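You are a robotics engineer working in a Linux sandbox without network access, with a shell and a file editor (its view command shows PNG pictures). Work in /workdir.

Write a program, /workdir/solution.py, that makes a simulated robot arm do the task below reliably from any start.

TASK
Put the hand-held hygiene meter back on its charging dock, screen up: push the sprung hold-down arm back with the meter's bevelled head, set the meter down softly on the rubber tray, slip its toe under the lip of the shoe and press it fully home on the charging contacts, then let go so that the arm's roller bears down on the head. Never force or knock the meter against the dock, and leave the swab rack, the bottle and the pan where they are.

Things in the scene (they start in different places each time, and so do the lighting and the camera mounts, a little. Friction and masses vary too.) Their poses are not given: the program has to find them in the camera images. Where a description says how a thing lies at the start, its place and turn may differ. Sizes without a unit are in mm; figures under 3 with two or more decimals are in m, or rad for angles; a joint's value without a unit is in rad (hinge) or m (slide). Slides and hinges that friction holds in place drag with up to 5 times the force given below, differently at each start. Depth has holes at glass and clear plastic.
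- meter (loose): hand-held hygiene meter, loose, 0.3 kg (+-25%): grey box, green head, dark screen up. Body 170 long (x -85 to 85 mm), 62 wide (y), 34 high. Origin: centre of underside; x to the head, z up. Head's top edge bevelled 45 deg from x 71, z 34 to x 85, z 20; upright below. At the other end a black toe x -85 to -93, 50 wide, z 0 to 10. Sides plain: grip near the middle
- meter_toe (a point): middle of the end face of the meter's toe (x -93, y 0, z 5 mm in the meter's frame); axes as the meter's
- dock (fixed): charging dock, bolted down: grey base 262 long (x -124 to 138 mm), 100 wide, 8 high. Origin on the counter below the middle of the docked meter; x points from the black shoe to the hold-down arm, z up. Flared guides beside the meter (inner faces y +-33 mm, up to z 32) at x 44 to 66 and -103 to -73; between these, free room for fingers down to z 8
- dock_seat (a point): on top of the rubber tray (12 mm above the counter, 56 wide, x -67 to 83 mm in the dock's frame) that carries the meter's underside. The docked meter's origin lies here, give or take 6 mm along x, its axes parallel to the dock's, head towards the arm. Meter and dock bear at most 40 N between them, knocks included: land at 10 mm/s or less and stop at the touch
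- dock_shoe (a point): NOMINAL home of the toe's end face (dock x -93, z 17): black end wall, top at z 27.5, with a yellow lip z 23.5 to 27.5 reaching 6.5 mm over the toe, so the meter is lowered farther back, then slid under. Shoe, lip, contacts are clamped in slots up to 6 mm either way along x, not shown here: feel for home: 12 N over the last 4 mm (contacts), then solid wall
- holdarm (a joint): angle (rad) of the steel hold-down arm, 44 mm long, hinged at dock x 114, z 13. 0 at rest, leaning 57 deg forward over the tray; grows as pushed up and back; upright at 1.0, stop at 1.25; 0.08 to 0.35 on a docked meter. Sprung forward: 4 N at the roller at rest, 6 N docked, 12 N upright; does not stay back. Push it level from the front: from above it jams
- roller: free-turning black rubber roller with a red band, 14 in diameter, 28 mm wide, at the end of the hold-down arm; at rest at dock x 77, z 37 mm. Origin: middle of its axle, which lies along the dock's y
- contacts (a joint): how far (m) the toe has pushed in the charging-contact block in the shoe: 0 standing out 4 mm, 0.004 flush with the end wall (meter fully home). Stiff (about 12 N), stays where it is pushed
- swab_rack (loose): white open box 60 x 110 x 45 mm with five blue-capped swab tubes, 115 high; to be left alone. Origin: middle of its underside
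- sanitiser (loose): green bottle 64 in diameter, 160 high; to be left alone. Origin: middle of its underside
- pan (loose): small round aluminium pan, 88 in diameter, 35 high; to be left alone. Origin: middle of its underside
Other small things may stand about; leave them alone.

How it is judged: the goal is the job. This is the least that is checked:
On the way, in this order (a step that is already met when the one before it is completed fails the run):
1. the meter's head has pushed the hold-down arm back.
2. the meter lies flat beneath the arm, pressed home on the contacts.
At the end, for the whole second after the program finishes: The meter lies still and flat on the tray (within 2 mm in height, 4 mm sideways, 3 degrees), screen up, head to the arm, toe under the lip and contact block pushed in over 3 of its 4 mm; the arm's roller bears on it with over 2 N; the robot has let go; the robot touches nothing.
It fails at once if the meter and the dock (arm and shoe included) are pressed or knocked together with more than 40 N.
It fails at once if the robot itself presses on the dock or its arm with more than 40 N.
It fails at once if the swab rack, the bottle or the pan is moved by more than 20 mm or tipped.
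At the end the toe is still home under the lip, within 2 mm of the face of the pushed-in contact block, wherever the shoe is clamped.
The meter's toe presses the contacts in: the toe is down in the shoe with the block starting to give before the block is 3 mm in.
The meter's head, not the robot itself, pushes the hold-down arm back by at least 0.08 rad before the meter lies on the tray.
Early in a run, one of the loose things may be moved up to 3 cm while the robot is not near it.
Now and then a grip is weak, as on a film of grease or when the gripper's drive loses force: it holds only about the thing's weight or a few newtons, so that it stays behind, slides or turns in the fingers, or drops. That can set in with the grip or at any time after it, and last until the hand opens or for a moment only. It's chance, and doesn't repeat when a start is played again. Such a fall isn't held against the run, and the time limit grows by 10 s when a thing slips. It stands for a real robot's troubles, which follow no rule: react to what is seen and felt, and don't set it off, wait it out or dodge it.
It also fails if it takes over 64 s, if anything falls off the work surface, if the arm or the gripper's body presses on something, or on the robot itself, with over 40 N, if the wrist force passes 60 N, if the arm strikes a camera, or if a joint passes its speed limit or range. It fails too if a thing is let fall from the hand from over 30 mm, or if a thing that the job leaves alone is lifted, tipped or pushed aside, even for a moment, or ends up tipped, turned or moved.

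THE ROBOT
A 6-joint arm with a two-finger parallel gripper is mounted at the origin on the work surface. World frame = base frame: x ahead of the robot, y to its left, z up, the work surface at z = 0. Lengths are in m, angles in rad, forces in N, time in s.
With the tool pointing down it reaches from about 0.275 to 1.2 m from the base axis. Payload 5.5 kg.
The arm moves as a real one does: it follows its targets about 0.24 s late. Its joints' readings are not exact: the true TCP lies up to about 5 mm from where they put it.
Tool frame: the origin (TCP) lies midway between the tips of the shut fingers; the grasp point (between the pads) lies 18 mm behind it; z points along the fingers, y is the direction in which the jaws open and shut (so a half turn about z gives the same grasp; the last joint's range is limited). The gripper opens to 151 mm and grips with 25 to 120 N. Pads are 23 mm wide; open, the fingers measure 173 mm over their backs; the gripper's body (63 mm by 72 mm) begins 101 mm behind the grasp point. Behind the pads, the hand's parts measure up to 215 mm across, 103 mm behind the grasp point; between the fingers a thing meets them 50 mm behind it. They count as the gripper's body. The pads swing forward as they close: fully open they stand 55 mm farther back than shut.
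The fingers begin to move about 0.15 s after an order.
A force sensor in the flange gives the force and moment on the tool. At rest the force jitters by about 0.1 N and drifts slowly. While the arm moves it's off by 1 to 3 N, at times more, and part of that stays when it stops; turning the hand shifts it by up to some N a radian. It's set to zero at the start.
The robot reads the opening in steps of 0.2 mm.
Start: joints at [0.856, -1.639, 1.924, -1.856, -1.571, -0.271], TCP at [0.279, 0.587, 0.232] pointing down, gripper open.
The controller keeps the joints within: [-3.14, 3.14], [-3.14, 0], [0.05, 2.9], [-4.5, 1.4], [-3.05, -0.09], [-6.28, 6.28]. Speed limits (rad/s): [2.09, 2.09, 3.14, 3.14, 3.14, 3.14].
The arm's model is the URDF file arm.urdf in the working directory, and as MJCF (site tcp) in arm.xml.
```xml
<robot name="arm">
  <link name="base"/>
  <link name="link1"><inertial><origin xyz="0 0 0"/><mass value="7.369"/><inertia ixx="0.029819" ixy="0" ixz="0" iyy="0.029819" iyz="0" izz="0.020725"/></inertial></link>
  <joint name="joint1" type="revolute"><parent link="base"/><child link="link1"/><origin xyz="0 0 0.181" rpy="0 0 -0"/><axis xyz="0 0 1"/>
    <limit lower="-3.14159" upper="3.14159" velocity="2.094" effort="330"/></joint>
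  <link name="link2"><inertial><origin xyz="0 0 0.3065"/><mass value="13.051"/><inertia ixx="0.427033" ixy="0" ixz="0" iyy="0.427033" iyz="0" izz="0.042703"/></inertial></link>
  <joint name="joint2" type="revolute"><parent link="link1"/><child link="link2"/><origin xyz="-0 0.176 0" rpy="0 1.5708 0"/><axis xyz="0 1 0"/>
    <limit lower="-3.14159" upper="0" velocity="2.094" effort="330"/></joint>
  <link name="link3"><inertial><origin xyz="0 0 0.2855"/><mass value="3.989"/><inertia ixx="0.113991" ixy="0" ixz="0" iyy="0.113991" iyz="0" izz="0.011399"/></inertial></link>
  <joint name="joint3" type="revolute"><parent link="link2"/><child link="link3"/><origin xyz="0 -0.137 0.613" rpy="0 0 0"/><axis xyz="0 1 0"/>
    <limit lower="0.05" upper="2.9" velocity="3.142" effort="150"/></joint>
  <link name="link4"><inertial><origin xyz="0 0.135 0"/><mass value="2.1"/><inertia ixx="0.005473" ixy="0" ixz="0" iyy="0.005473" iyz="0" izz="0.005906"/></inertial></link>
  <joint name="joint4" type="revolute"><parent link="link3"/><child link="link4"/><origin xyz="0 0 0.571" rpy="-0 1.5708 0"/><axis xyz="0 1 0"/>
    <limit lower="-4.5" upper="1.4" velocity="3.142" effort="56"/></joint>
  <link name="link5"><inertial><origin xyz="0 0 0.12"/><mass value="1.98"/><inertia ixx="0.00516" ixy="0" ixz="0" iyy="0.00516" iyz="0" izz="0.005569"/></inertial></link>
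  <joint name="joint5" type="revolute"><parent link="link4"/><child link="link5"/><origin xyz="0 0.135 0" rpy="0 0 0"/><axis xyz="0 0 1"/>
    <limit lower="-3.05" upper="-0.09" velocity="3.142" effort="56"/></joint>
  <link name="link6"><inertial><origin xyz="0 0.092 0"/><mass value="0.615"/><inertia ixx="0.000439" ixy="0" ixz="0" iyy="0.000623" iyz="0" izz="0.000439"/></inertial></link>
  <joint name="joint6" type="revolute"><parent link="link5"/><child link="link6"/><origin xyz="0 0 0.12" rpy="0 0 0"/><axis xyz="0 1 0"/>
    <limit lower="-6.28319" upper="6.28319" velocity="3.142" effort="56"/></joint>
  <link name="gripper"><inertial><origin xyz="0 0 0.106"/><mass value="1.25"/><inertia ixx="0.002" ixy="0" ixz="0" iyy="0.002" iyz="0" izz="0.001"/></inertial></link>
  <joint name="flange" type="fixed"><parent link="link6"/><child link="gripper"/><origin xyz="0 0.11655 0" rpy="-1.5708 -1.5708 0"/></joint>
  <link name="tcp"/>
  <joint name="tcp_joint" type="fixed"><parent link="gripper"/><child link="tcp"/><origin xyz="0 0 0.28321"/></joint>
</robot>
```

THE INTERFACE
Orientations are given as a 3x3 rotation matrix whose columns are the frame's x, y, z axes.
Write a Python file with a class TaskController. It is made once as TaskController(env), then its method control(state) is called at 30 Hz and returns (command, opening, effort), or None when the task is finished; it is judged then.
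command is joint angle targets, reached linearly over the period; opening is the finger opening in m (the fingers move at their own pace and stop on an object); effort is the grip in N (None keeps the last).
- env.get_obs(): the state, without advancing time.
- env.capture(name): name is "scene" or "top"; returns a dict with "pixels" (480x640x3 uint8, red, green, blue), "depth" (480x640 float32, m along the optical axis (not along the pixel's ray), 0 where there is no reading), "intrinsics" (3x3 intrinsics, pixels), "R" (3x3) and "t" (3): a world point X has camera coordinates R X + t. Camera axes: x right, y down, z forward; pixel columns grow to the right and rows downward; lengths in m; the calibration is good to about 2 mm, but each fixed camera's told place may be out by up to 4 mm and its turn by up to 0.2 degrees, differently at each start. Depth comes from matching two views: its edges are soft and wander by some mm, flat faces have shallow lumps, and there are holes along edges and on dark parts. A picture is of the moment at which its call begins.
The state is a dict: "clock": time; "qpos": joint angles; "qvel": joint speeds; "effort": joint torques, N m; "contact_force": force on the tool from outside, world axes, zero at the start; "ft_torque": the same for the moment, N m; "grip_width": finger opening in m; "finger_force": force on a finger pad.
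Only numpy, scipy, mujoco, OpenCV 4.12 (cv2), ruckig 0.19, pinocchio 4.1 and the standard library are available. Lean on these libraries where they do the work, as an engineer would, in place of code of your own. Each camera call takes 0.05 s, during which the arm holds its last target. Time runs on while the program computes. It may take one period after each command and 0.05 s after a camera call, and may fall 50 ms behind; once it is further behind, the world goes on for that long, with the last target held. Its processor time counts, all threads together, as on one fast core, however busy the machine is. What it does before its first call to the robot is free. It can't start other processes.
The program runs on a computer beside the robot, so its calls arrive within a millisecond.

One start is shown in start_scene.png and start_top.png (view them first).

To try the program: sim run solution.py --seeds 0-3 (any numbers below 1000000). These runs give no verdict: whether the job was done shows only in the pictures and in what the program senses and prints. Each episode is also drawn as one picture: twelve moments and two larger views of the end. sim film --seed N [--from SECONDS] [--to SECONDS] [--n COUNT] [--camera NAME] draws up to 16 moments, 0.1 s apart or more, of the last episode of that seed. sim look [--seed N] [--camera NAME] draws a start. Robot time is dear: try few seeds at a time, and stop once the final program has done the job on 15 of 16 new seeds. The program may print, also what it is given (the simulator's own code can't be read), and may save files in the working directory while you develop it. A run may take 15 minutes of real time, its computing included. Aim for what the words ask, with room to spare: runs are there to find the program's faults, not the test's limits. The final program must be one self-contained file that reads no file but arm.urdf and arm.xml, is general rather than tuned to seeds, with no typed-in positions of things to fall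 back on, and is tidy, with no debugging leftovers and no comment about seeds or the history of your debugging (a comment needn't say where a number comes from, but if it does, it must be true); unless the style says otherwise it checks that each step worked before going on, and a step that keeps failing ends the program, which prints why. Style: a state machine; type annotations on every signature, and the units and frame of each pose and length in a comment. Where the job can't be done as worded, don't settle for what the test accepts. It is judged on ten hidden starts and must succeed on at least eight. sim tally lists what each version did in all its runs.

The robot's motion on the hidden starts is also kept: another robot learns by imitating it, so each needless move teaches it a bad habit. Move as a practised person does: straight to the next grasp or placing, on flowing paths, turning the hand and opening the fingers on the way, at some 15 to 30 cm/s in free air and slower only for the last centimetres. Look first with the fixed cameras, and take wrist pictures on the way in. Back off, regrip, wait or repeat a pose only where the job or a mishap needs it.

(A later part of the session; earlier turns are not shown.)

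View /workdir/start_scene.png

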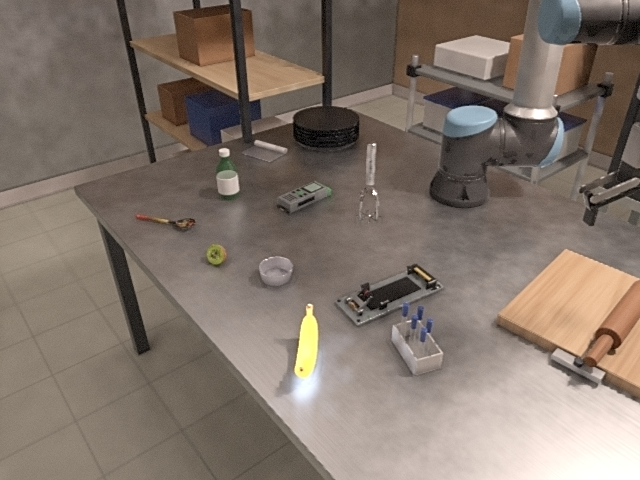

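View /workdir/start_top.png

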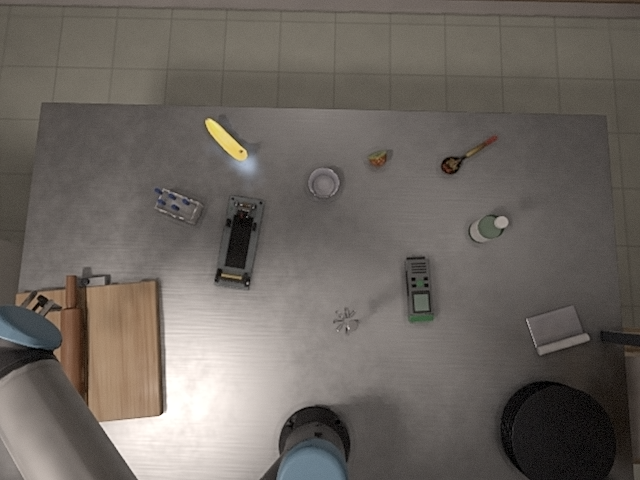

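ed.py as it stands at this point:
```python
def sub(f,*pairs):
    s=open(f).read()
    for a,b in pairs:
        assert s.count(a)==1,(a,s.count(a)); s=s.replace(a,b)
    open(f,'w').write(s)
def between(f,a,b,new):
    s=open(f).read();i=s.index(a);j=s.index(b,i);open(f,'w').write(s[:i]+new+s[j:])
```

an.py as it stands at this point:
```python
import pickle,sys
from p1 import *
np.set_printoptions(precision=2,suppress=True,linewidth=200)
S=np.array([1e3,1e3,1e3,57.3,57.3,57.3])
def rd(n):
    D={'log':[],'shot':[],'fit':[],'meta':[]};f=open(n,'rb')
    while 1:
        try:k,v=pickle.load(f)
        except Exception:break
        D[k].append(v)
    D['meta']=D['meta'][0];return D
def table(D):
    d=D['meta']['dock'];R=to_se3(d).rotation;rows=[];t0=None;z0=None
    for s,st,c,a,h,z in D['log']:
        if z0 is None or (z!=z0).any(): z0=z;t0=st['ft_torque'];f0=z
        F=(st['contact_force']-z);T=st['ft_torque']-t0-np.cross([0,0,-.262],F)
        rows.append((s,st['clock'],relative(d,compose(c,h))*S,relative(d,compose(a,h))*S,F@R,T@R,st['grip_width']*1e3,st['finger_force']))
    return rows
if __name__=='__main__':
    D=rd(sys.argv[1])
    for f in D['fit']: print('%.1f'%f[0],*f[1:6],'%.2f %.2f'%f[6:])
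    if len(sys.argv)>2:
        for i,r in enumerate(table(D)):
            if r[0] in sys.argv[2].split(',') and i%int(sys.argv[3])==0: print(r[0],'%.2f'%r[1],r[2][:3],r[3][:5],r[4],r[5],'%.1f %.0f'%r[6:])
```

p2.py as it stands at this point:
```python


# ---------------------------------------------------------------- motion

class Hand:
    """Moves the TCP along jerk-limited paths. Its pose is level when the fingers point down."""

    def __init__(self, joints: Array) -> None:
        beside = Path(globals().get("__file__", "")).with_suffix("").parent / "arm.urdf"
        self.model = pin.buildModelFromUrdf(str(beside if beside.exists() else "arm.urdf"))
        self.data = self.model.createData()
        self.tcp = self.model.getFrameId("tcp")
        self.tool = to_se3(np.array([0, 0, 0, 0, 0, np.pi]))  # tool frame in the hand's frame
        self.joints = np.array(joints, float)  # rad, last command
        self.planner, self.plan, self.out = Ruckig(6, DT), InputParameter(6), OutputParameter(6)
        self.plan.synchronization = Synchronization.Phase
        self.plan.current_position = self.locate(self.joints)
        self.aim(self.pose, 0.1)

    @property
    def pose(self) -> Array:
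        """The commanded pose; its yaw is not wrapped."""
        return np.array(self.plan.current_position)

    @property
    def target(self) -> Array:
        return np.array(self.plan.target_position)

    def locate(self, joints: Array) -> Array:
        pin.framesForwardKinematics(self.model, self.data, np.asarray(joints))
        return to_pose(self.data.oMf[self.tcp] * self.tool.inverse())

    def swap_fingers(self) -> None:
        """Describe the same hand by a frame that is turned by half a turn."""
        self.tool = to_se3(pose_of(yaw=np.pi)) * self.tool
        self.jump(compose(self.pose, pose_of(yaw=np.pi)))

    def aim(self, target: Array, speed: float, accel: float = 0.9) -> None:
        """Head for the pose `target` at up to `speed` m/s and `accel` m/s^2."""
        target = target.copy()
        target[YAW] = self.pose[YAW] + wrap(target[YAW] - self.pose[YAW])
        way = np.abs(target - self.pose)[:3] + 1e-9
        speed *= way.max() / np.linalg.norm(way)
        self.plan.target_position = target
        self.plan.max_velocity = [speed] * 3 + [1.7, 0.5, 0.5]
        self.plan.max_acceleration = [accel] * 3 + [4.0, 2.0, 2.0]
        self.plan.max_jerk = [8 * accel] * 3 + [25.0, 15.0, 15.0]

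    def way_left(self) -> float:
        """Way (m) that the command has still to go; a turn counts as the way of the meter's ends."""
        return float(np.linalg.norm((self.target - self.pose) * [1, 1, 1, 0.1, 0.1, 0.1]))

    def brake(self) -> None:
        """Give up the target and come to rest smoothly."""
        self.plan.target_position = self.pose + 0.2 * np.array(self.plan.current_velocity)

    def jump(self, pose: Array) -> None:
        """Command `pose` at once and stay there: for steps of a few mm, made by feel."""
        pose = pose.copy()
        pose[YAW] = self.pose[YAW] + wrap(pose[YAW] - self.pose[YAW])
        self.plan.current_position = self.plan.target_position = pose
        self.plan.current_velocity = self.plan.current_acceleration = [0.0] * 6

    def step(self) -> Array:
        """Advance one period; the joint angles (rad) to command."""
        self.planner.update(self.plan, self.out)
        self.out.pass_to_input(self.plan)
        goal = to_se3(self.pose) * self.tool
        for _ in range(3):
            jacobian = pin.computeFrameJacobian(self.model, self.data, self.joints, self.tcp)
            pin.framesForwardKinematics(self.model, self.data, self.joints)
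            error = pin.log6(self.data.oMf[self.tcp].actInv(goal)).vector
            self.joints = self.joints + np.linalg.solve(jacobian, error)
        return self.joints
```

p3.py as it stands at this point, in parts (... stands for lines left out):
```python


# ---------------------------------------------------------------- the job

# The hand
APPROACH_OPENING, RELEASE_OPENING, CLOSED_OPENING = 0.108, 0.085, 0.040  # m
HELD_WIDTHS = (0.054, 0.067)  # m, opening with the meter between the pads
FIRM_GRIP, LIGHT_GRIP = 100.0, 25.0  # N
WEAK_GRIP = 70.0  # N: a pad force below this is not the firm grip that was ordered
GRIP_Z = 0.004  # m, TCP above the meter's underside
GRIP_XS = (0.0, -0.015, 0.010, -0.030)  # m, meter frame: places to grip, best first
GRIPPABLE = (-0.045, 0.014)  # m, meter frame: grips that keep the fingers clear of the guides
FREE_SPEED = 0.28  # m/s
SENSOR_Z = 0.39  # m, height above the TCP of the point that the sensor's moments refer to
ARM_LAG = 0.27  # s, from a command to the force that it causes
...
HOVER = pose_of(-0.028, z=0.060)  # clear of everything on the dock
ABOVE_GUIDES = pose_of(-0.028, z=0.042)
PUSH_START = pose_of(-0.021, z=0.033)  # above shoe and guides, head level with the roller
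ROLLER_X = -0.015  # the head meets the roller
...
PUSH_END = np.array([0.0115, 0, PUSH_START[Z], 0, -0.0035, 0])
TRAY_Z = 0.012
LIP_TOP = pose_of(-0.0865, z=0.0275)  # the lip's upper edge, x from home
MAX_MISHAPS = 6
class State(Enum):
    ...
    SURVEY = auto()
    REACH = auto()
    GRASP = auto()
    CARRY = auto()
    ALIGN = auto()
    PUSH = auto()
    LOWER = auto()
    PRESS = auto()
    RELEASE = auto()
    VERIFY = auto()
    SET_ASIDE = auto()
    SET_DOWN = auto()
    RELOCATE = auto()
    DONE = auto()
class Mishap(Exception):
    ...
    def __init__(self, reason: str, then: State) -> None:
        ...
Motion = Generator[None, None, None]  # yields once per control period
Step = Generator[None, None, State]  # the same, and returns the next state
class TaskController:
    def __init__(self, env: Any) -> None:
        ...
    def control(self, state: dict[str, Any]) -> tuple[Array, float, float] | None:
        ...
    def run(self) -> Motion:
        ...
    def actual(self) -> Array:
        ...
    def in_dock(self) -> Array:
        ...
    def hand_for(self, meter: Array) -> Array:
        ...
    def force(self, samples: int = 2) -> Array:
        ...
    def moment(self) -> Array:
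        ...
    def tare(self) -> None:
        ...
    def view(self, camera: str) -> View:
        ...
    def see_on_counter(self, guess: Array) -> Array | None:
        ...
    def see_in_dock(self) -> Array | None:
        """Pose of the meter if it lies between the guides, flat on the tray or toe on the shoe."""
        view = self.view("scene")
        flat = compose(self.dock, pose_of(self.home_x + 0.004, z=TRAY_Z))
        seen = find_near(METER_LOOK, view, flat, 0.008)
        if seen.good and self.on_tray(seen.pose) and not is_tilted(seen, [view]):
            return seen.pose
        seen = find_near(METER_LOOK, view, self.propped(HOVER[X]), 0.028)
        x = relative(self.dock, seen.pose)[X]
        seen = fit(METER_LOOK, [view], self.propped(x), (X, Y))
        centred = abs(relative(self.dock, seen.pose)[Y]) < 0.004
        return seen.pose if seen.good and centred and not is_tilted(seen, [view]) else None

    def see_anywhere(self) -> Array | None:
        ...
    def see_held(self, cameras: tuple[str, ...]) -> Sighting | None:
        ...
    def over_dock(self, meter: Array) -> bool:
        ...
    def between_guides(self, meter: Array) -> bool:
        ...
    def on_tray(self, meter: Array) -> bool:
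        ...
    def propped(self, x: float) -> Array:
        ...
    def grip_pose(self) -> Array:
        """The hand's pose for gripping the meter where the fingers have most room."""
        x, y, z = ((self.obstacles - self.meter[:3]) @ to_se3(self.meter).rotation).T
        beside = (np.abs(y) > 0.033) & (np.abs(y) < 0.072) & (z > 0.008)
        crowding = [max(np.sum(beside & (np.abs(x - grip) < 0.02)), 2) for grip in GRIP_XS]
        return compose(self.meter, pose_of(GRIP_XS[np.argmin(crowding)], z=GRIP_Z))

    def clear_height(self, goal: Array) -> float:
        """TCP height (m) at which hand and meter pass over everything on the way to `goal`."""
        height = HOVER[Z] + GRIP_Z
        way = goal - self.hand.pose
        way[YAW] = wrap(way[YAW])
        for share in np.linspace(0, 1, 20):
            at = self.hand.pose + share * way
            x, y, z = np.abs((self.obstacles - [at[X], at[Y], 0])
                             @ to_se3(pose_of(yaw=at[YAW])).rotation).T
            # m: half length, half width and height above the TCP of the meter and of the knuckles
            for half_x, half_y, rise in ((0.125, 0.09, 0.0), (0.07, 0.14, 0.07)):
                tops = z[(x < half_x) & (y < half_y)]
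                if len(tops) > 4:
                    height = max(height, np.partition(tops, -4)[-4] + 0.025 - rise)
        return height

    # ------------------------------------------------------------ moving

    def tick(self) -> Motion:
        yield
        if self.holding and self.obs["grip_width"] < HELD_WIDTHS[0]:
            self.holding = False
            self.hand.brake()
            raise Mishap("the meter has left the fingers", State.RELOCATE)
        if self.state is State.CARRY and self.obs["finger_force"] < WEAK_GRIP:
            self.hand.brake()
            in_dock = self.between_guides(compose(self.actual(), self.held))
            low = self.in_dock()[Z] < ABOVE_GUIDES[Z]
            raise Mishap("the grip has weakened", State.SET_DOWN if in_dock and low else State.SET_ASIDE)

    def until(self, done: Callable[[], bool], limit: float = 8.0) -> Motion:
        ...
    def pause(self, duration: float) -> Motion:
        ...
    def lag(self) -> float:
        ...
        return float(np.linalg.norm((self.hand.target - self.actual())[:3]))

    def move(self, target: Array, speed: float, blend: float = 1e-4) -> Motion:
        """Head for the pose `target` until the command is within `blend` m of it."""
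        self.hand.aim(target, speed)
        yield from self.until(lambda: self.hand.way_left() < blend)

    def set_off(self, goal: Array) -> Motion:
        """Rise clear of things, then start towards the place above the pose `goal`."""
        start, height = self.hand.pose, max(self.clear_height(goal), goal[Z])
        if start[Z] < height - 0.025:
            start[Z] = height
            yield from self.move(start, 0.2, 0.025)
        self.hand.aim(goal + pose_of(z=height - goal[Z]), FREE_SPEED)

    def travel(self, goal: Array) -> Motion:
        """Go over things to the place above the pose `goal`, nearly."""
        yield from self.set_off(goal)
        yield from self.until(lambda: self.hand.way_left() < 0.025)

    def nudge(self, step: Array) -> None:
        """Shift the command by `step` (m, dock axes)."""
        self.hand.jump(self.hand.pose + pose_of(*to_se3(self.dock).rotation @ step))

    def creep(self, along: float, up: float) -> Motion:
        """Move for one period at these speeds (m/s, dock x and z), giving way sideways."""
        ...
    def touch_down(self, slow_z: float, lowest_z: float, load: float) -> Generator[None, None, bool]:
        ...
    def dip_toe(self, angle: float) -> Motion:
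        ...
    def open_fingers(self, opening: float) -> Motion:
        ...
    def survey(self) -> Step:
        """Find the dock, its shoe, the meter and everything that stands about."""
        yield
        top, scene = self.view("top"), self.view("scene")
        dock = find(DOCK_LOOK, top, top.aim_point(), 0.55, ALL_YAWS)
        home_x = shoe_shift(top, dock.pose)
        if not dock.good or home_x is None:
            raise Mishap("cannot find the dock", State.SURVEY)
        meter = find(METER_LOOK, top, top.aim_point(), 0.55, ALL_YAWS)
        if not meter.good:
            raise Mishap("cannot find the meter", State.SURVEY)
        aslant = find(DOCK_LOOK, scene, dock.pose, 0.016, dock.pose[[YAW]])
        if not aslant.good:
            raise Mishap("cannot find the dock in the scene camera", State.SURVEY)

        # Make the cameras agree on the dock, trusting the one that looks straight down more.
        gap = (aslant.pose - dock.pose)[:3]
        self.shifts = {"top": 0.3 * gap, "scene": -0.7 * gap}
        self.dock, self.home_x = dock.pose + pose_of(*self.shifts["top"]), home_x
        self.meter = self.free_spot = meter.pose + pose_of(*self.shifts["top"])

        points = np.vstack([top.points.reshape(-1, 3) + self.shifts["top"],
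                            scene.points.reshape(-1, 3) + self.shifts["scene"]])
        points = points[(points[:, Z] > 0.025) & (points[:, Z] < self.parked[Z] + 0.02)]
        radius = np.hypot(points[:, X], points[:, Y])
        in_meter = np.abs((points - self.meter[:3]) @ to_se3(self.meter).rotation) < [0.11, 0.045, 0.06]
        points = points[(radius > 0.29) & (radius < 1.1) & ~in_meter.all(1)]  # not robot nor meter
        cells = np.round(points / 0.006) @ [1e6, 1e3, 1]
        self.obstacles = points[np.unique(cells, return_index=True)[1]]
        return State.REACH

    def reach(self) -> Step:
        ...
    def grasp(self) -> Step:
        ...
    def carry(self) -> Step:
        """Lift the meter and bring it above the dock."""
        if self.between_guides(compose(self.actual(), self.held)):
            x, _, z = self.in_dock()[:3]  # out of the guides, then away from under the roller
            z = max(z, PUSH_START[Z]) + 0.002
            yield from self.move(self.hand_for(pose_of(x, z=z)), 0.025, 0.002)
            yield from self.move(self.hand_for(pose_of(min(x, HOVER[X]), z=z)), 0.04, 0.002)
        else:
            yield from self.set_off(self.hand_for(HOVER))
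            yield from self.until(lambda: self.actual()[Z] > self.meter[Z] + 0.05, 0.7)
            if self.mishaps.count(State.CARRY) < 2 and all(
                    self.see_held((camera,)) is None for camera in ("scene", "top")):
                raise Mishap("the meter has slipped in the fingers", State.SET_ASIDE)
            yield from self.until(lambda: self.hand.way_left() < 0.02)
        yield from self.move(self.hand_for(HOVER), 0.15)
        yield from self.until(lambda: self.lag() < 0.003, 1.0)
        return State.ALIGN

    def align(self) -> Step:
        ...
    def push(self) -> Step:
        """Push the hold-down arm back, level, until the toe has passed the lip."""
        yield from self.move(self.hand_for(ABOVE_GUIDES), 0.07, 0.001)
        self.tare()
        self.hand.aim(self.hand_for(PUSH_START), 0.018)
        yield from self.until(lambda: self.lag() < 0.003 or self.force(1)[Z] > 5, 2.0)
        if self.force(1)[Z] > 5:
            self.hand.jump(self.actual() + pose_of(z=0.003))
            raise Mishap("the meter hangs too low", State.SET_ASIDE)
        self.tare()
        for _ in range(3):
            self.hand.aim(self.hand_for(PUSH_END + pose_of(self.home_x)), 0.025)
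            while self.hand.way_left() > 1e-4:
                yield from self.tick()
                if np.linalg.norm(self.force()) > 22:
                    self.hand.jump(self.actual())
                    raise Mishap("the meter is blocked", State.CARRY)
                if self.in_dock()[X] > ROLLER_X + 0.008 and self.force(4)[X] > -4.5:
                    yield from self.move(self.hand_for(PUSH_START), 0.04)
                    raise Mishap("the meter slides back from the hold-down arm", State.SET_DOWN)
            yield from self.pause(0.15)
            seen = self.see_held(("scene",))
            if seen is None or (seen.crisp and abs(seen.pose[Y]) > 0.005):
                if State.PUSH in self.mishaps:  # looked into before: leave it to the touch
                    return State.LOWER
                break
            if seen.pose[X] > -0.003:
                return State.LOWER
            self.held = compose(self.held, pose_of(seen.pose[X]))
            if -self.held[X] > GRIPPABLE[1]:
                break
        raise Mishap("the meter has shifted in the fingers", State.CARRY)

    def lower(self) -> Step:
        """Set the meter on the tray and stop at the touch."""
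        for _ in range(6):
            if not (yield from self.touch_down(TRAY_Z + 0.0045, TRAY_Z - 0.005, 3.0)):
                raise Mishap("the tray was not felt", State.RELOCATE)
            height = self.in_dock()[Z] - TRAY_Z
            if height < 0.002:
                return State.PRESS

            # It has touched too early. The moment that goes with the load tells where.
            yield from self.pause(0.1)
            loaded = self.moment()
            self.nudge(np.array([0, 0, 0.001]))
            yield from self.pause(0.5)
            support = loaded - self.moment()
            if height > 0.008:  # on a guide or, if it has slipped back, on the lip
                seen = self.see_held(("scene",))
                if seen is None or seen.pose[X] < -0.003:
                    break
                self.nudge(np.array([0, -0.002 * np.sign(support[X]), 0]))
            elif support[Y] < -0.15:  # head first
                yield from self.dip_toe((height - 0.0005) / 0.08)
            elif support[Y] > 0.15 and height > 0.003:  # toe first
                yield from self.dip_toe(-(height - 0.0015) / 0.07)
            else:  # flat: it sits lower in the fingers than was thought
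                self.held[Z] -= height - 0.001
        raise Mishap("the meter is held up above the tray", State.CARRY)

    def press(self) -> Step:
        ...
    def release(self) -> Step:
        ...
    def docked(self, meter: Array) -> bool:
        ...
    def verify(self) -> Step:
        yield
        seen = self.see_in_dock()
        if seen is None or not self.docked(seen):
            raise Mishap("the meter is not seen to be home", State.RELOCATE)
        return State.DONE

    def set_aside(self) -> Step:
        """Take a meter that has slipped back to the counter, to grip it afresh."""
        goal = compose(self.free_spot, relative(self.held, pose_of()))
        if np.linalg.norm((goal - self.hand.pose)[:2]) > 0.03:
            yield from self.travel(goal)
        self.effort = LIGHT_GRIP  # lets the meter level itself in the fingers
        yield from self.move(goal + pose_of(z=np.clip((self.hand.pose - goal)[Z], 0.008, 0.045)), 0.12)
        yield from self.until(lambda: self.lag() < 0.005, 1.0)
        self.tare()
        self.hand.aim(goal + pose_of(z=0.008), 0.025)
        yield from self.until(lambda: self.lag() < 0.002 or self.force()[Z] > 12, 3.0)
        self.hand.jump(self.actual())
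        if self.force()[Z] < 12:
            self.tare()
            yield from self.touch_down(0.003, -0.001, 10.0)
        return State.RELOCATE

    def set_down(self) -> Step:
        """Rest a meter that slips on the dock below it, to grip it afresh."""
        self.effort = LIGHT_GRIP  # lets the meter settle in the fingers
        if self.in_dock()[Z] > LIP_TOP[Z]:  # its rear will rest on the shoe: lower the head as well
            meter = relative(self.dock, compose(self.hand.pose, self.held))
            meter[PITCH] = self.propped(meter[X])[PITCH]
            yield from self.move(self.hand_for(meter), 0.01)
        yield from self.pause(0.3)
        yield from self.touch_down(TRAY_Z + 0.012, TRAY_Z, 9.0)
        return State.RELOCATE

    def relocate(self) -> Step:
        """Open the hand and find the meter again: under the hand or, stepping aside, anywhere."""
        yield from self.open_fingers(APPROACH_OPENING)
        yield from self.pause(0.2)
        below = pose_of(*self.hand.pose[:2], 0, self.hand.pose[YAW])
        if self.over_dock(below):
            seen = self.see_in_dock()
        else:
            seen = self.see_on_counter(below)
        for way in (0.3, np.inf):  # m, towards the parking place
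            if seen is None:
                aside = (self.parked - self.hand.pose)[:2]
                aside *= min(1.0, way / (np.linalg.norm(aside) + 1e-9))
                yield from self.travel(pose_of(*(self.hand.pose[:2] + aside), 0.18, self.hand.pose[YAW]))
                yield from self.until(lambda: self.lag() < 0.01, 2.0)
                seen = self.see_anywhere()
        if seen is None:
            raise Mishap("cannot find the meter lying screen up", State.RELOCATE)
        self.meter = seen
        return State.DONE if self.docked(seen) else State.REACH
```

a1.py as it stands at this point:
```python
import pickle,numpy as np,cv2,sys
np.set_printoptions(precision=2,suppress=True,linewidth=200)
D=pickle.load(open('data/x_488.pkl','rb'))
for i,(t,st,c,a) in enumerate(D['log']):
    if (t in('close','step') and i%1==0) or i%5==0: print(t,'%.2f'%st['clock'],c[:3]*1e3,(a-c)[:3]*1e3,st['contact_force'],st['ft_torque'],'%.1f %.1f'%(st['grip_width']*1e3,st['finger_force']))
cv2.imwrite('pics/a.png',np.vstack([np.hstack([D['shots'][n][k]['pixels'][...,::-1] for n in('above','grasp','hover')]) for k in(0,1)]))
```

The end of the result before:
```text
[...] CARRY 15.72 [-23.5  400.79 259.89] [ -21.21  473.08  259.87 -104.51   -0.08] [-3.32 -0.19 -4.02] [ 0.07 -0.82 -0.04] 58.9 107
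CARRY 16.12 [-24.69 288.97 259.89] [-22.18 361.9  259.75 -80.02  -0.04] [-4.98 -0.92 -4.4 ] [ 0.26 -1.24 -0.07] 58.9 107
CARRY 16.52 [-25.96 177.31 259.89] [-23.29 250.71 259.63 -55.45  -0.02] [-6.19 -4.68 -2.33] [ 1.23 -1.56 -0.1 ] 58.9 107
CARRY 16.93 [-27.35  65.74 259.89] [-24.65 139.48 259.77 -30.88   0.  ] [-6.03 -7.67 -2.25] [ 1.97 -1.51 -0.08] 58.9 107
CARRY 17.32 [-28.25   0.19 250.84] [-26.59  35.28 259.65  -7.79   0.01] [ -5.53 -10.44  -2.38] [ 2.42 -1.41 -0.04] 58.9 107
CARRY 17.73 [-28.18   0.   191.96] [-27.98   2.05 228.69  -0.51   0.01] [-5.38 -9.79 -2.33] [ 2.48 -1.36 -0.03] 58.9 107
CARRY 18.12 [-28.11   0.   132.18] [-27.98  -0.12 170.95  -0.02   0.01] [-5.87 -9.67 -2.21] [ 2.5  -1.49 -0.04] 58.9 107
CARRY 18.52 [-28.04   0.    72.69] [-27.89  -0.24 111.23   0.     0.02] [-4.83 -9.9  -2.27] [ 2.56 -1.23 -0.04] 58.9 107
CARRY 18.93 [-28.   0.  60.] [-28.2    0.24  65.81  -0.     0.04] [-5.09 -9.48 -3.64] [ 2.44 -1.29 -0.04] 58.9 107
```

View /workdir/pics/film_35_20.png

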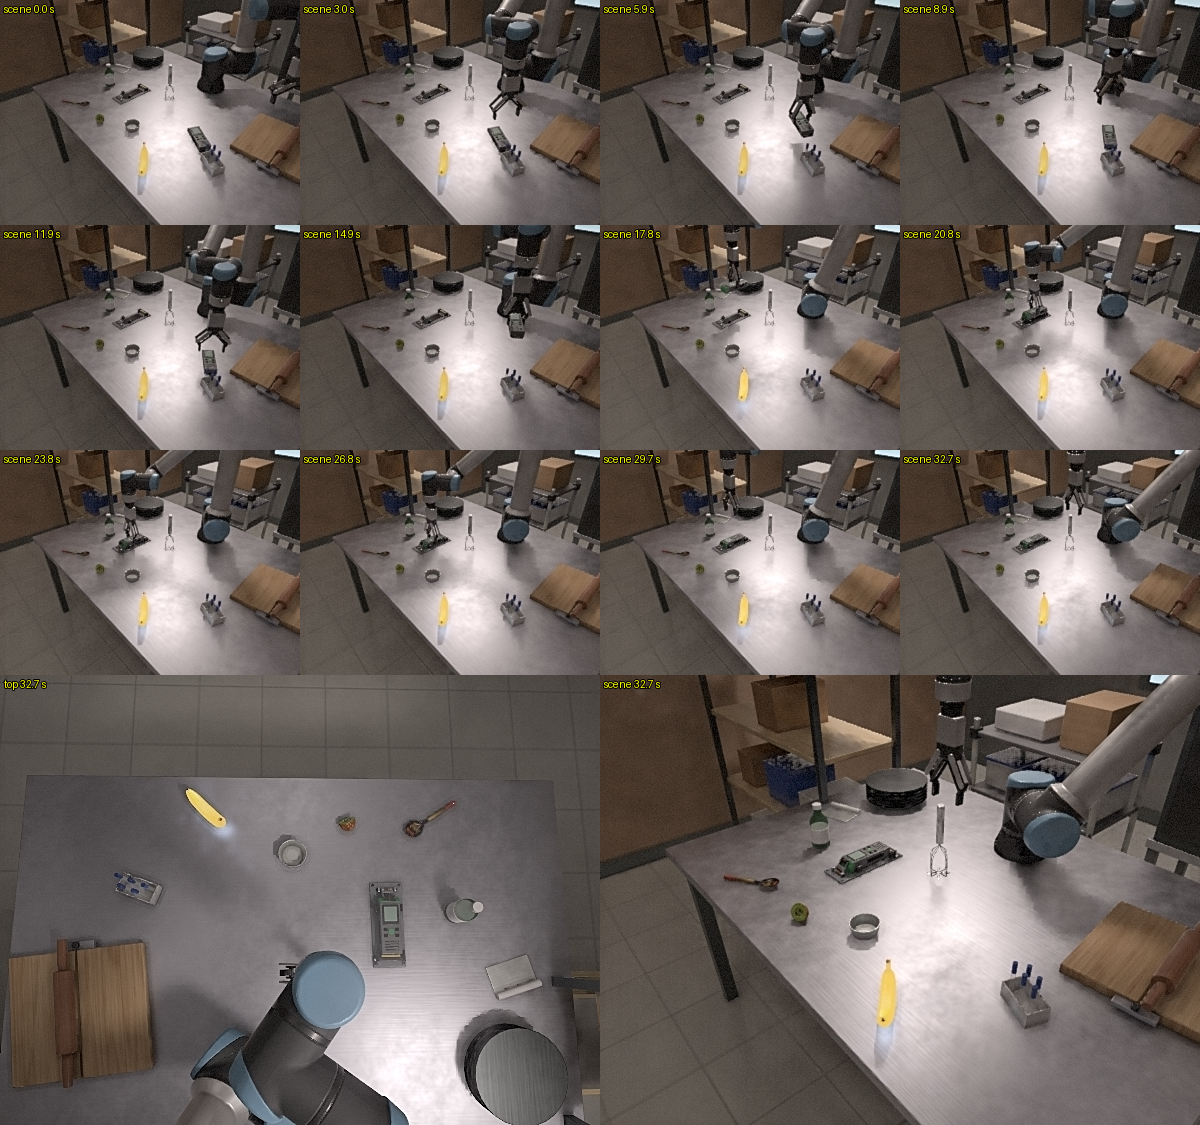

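```bash
cd /workdir; python3 - <<'E'
from ed import *
sub('p2.py',
('''        self.aim(self.pose, 0.1)
''','''        self.route: list[Leg] = []  # the legs after the present one
        self.blend = 0.0  # m before its target at which the present leg gives way to the next
        self.aim(self.pose, 0.1)
'''),
('class Hand:','''Leg = tuple[Array, float, float]  # target pose, speed (m/s), blend distance (m)


class Hand:'''),
('''    def way_left(''','''    def follow(self, route: list[Leg]) -> None:
        """Pass through several poses, rounding the corners."""
        target, speed, self.blend = route[0]
        self.aim(target, speed)
        self.route = route[1:]

    def way_left('''),
('''        target = target.copy()
''','''        self.route, target = [], target.copy()
'''),
('''        self.plan.target_position = self.pose + 0.2''','''        self.route = []
        self.plan.target_position = self.pose + 0.2'''),
('''        pose = pose.copy()
''','''        self.route, pose = [], pose.copy()
'''),
('''        self.planner.update(''','''        if self.route and self.way_left() < self.blend:
            self.follow(self.route)
        self.planner.update('''),
('''speed: float, accel: float = 0.9) -> None:
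        """Head for the pose `target` at up to `speed` m/s and `accel` m/s^2."""''','''speed: float) -> None:
        """Head for the pose `target` at up to `speed` m/s."""'''),
('[accel] * 3','[0.9] * 3'),('[8 * accel] * 3','[7.0] * 3'))
between('p3.py','    def clear_height','    # ------------------------------------------------------------ moving','''    def clear_height(self, start: Array, goal: Array) -> float:
        """TCP height (m) at which hand and meter pass over everything between two poses."""
        height = HOVER[Z] + GRIP_Z
        for at in np.linspace(start, goal, 14):
            x, y, z = np.abs((self.obstacles - [at[X], at[Y], 0])
                             @ to_se3(pose_of(yaw=at[YAW])).rotation).T
            # m: half length, half width and height above the TCP of the meter and of the knuckles
            for half_x, half_y, rise in ((0.125, 0.09, 0.0), (0.07, 0.14, 0.07)):
                tops = z[(x < half_x) & (y < half_y)]
                if len(tops) > 4:  # fewer are stray depth readings
                    height = max(height, np.partition(tops, -4)[-4] + 0.025 - rise)
        return height

    def route_to(self, goal: Array) -> list[Leg]:
        """The way to the place above the pose `goal`: over low things and around tall ones."""
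        start, goal = self.hand.pose, goal.copy()
        goal[YAW] = start[YAW] + wrap(goal[YAW] - start[YAW])
        way = (goal - start)[:2]
        length = np.linalg.norm(way) + 1e-9
        vias, height = [], max(self.clear_height(start, goal), goal[Z])
        cost = length + 2 * height
        if height > max(goal[Z], 0.12) and length > 0.2:
            for swing in (0.07, -0.07, 0.14, -0.14):
                via = (start + goal) / 2 + pose_of(*np.array([-way[Y], way[X]]) * swing / length)
                over = max(self.clear_height(start, via), self.clear_height(via, goal), goal[Z])
                longer = np.hypot(length, 2 * swing)
                if 0.4 < np.hypot(via[X], via[Y]) < 0.9 and longer + 2 * over < cost - 0.03:
                    vias, height, cost = [via], over, longer + 2 * over
        legs = [(start, 0.2, 0.025)] if start[Z] < height - 0.025 else []
        legs += [(via, FREE_SPEED, 0.06) for via in vias] + [(goal, FREE_SPEED, 0.025)]
        return [(pose + pose_of(z=height - pose[Z]), speed, blend) for pose, speed, blend in legs]

''')
between('p3.py','    def set_off','    def nudge','''    def travel(self, goal: Array) -> Motion:
        """Go to the place above the pose `goal`, until the command is nearly there."""
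        self.hand.follow(self.route_to(goal))
        yield from self.until(lambda: not self.hand.route and self.hand.way_left() < 0.025)

''')
between('p3.py','        if self.state is State.CARRY and','\n    def until','''        if self.state in (State.CARRY, State.PUSH, State.LOWER) and self.obs["finger_force"] < WEAK_GRIP:
            self.hand.brake()
            in_guides = self.between_guides(compose(self.actual(), self.held))
            aloft = self.state is State.CARRY and not (in_guides and self.in_dock()[Z] < ABOVE_GUIDES[Z])
            raise Mishap("the grip has weakened", State.SET_ASIDE if aloft else State.SET_DOWN)
''')
between('p3.py','        else:\n            yield from self.set_off','        return State.ALIGN','''            self.hand.aim(hover, 0.15)
        else:
            self.hand.follow(self.route_to(hover) + [(hover, 0.15, 0.0)])
            yield from self.until(lambda: self.actual()[Z] > self.meter[Z] + 0.05, 0.7)
            if State.CARRY not in self.mishaps[-1:] and all(  # twice running, it is only hidden
                    self.see_held((camera,)) is None for camera in ("scene", "top")):
                raise Mishap("the meter has slipped in the fingers", State.SET_ASIDE)
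        yield from self.until(lambda: not self.hand.route and self.lag() < 0.003, 10.0)
''')
between('p3.py','    def set_aside','    def relocate','''    def set_aside(self) -> Step:
        """Take a meter that has slipped back to the counter, to grip it afresh."""
        goal = compose(self.free_spot, relative(self.held, pose_of()))
        if np.linalg.norm((goal - self.hand.pose)[:2]) > 0.03:
            yield from self.travel(goal)
        if self.hand.pose[Z] > goal[Z] + 0.025:
            self.hand.aim(goal + pose_of(z=0.025), 0.12)
            yield from self.until(lambda: self.lag() < 0.005, 3.0)
        self.opening = LOOSE_OPENING
        self.tare()
        self.hand.aim(goal, 0.025)
        yield from self.pause(0.3)
        yield from self.until(lambda: self.lag() < 0.0015 or self.force()[Z] > 15, 3.0)
        self.hand.jump(self.actual())
        return State.RELOCATE

    def set_down(self) -> Step:
        """Rest a meter that slips on the dock below it, to grip it afresh."""
        self.hand.jump(self.actual())
        self.opening = LOOSE_OPENING
        yield from self.pause(0.3)
        yield from self.touch_down(TRAY_Z + 0.012, TRAY_Z, 8.0)
        return State.RELOCATE

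''')
sub('p3.py',
('''        """Lift the meter and bring it above the dock."""
''','''        """Lift the meter and bring it above the dock."""
        hover = self.hand_for(HOVER)
'''),
('HELD_WIDTHS = ','LOOSE_OPENING = 0.0615  # m: still holds the meter, but lets it settle on what it is set on\nHELD_WIDTHS = '),
('''                    yield from self.move(self.hand_for(PUSH_START), 0.04)
                    raise Mishap("the meter slides''','''                    raise Mishap("the meter slides'''),
('shifted in the fingers", State.CARRY','shifted in the fingers", State.SET_DOWN'),
('above the tray", State.CARRY','above the tray", State.SET_DOWN'),
('''            if height > 0.008:  # on a guide or, if it has slipped back, on the lip
                seen = self.see_held(("scene",))
                if seen is None or seen.pose[X] < -0.003:
                    break
''','''            if height > 0.005:
                seen = self.see_held(("scene",))
                if seen is None or seen.pose[X] < -0.003:  # tilted, or slipped back onto the lip
                    break
            if height > 0.008:  # on a guide
'''),
('self.propped(HOVER[X]), 0.028)','self.propped(-0.022), 0.032)'),
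('''        points = points[(points[:, Z] > 0.025) & (points[:, Z] < self.parked[Z] + 0.02)]
        radius = np.hypot(points[:, X], points[:, Y])
        in_meter = np.abs((points - self.meter[:3]) @ to_se3(self.meter).rotation) < [0.11, 0.045, 0.06]
        points = points[(radius > 0.29) & (radius < 1.1) & ~in_meter.all(1)]  # not robot nor meter
''','''        points = points[(points[:, Z] > 0.025) & (points[:, Z] < 0.4)]
        radius = np.hypot(points[:, X], points[:, Y])
        in_meter = np.abs((points - self.meter[:3]) @ to_se3(self.meter).rotation) < [0.11, 0.045, 0.06]
        in_hand = np.abs(points - self.parked[:3] - [0, 0, 0.15]) < 0.15
        points = points[(radius > 0.29) & (radius < 1.0) & ~in_meter.all(1) & ~in_hand.all(1)]
'''))
E
cat > t9.py <<'E'
exec(open('p1.py').read()+open('p2.py').read()+open('p3.py').read())
from an import rd
import glob,time
np.set_printoptions(precision=3,suppress=True,linewidth=200);seen=set();ims=[]
for n in sorted(glob.glob('old/*.pkl')+glob.glob('data/r_*')):
    D=rd(n);k=tuple(np.round(D['shot'][0][3]['t'],5))
    if k in seen: continue
    seen.add(k)
    class Env:
        def get_obs(s): return dict(qpos=[0.856,-1.639,1.924,-1.856,-1.571,-0.271],grip_width=.15)
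        def capture(s,c): return D['shot'][c=='scene'][3]
    c=TaskController(Env());list(c.survey())
    if abs(wrap(c.meter[YAW]-c.hand.pose[YAW]))>np.pi/2: c.hand.swap_fingers()
    g=c.grip_pose();r1=c.route_to(g+pose_of(z=.1));c.hand.jump(g);t=time.process_time();r2=c.route_to(compose(c.dock,HOVER))
    print(n,len(c.obstacles),'grip %.3f'%relative(c.meter,g)[0],'reach',len(r1),'%.3f'%r1[-1][0][2],'carry',len(r2),'%.3f'%r2[-1][0][2],'%.3f s'%(time.process_time()-t))
    im=np.zeros((240,380,3),'u1');px=lambda p:(int(190-p[1]*250),int(250-p[0]*250))
    for p in c.obstacles[np.argsort(c.obstacles[:,2])]: cv2.circle(im,px(p),1,tuple(int(v) for v in cv2.applyColorMap(np.uint8([[min(255,p[2]*1000)]]),cv2.COLORMAP_TURBO)[0,0]),-1)
    for L,col in(([c.parked]+[l[0] for l in r1],(0,255,0)),([l[0] for l in r2],(255,255,255))): cv2.polylines(im,[np.array([px(p) for p in L])],False,col)
    cv2.putText(im,'%.2f'%r2[-1][0][2],(5,15),0,.5,(255,255,255));ims.append(im)
while len(ims)%5: ims.append(ims[0]*0)
cv2.imwrite('pics/a.png',np.vstack([np.hstack(ims[i:i+5]) for i in range(0,len(ims),5)]))
E
OMP_NUM_THREADS=1 python3 t9.py
```

View /workdir/pics/a.png

```text
Still running in the background as job /tmp/bash_jobs.1000/12d46863046d (pid 17252).
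```

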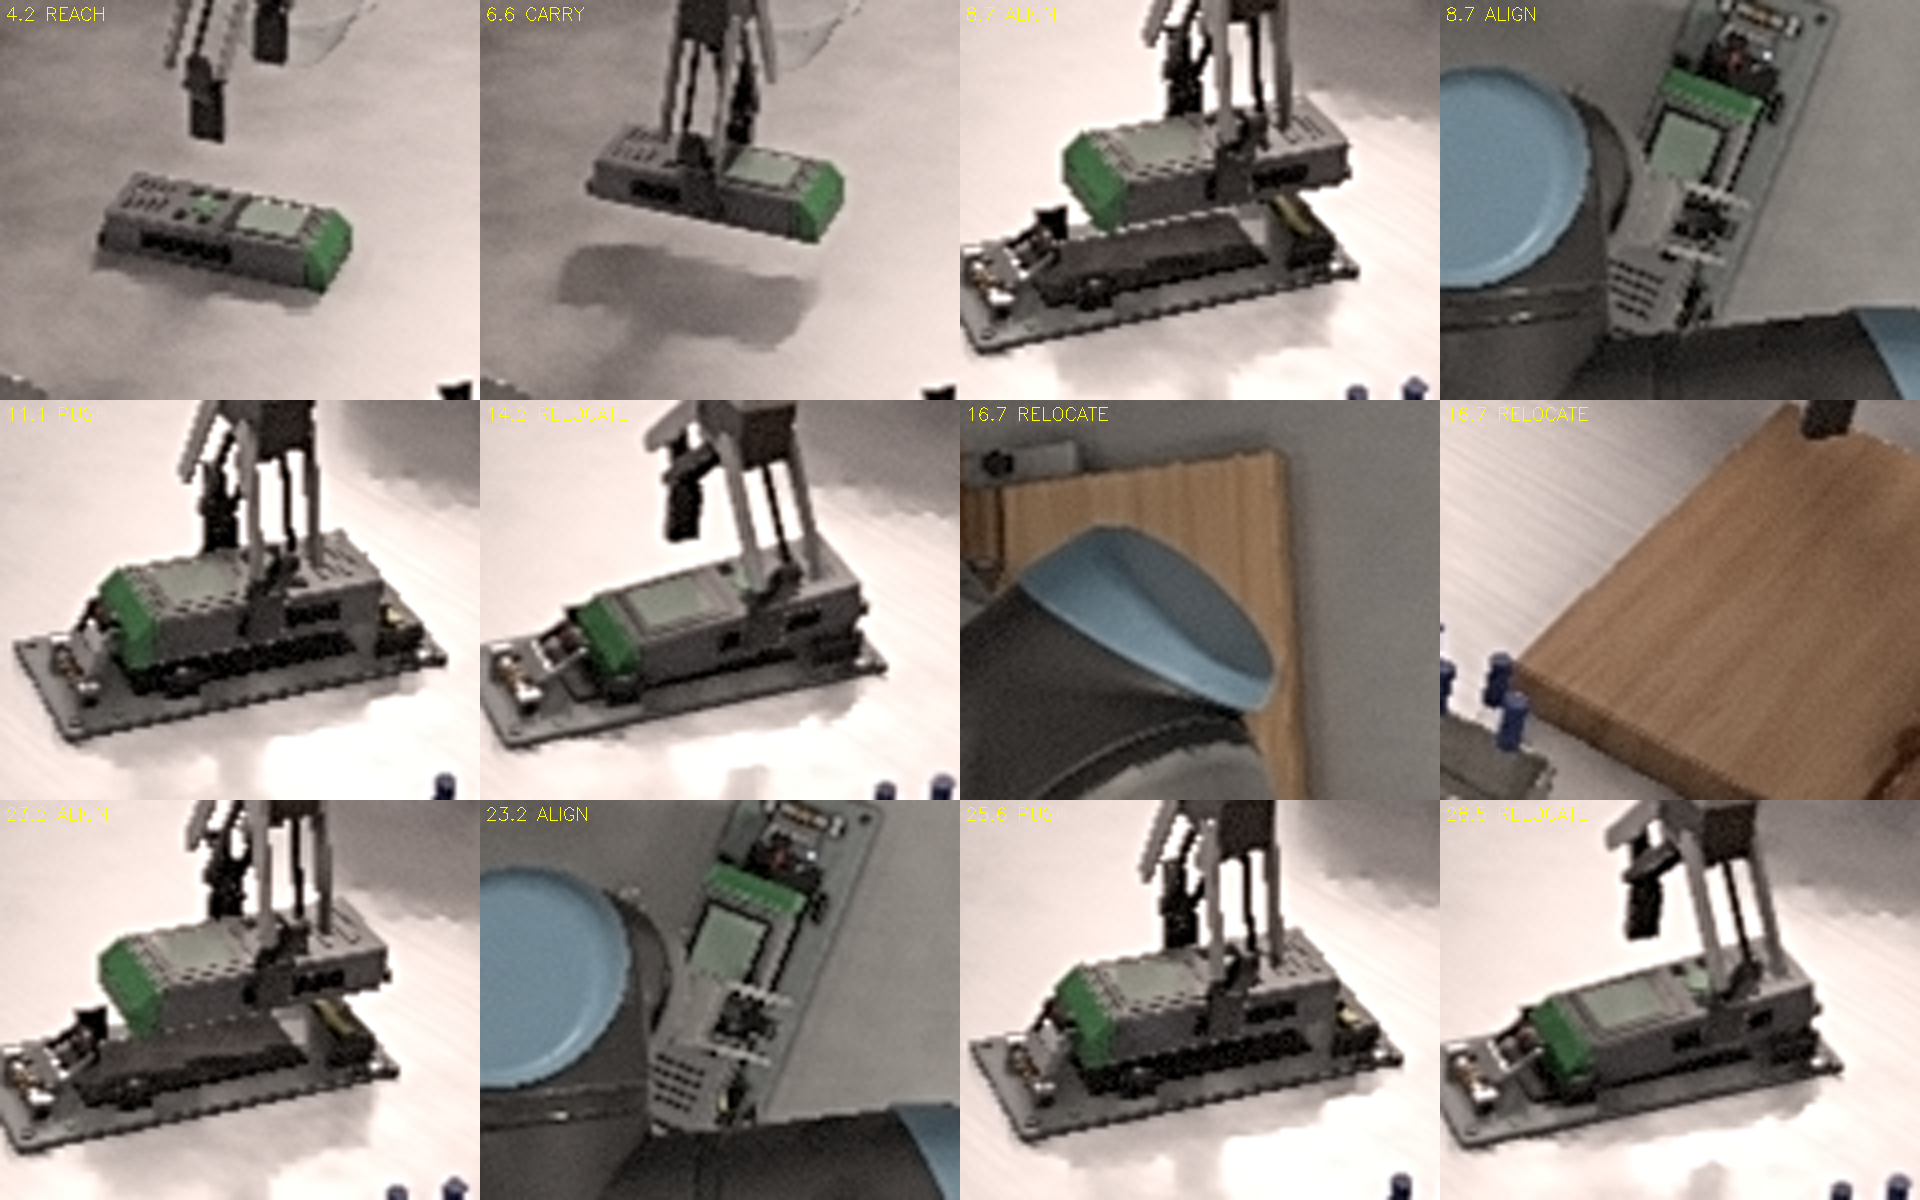

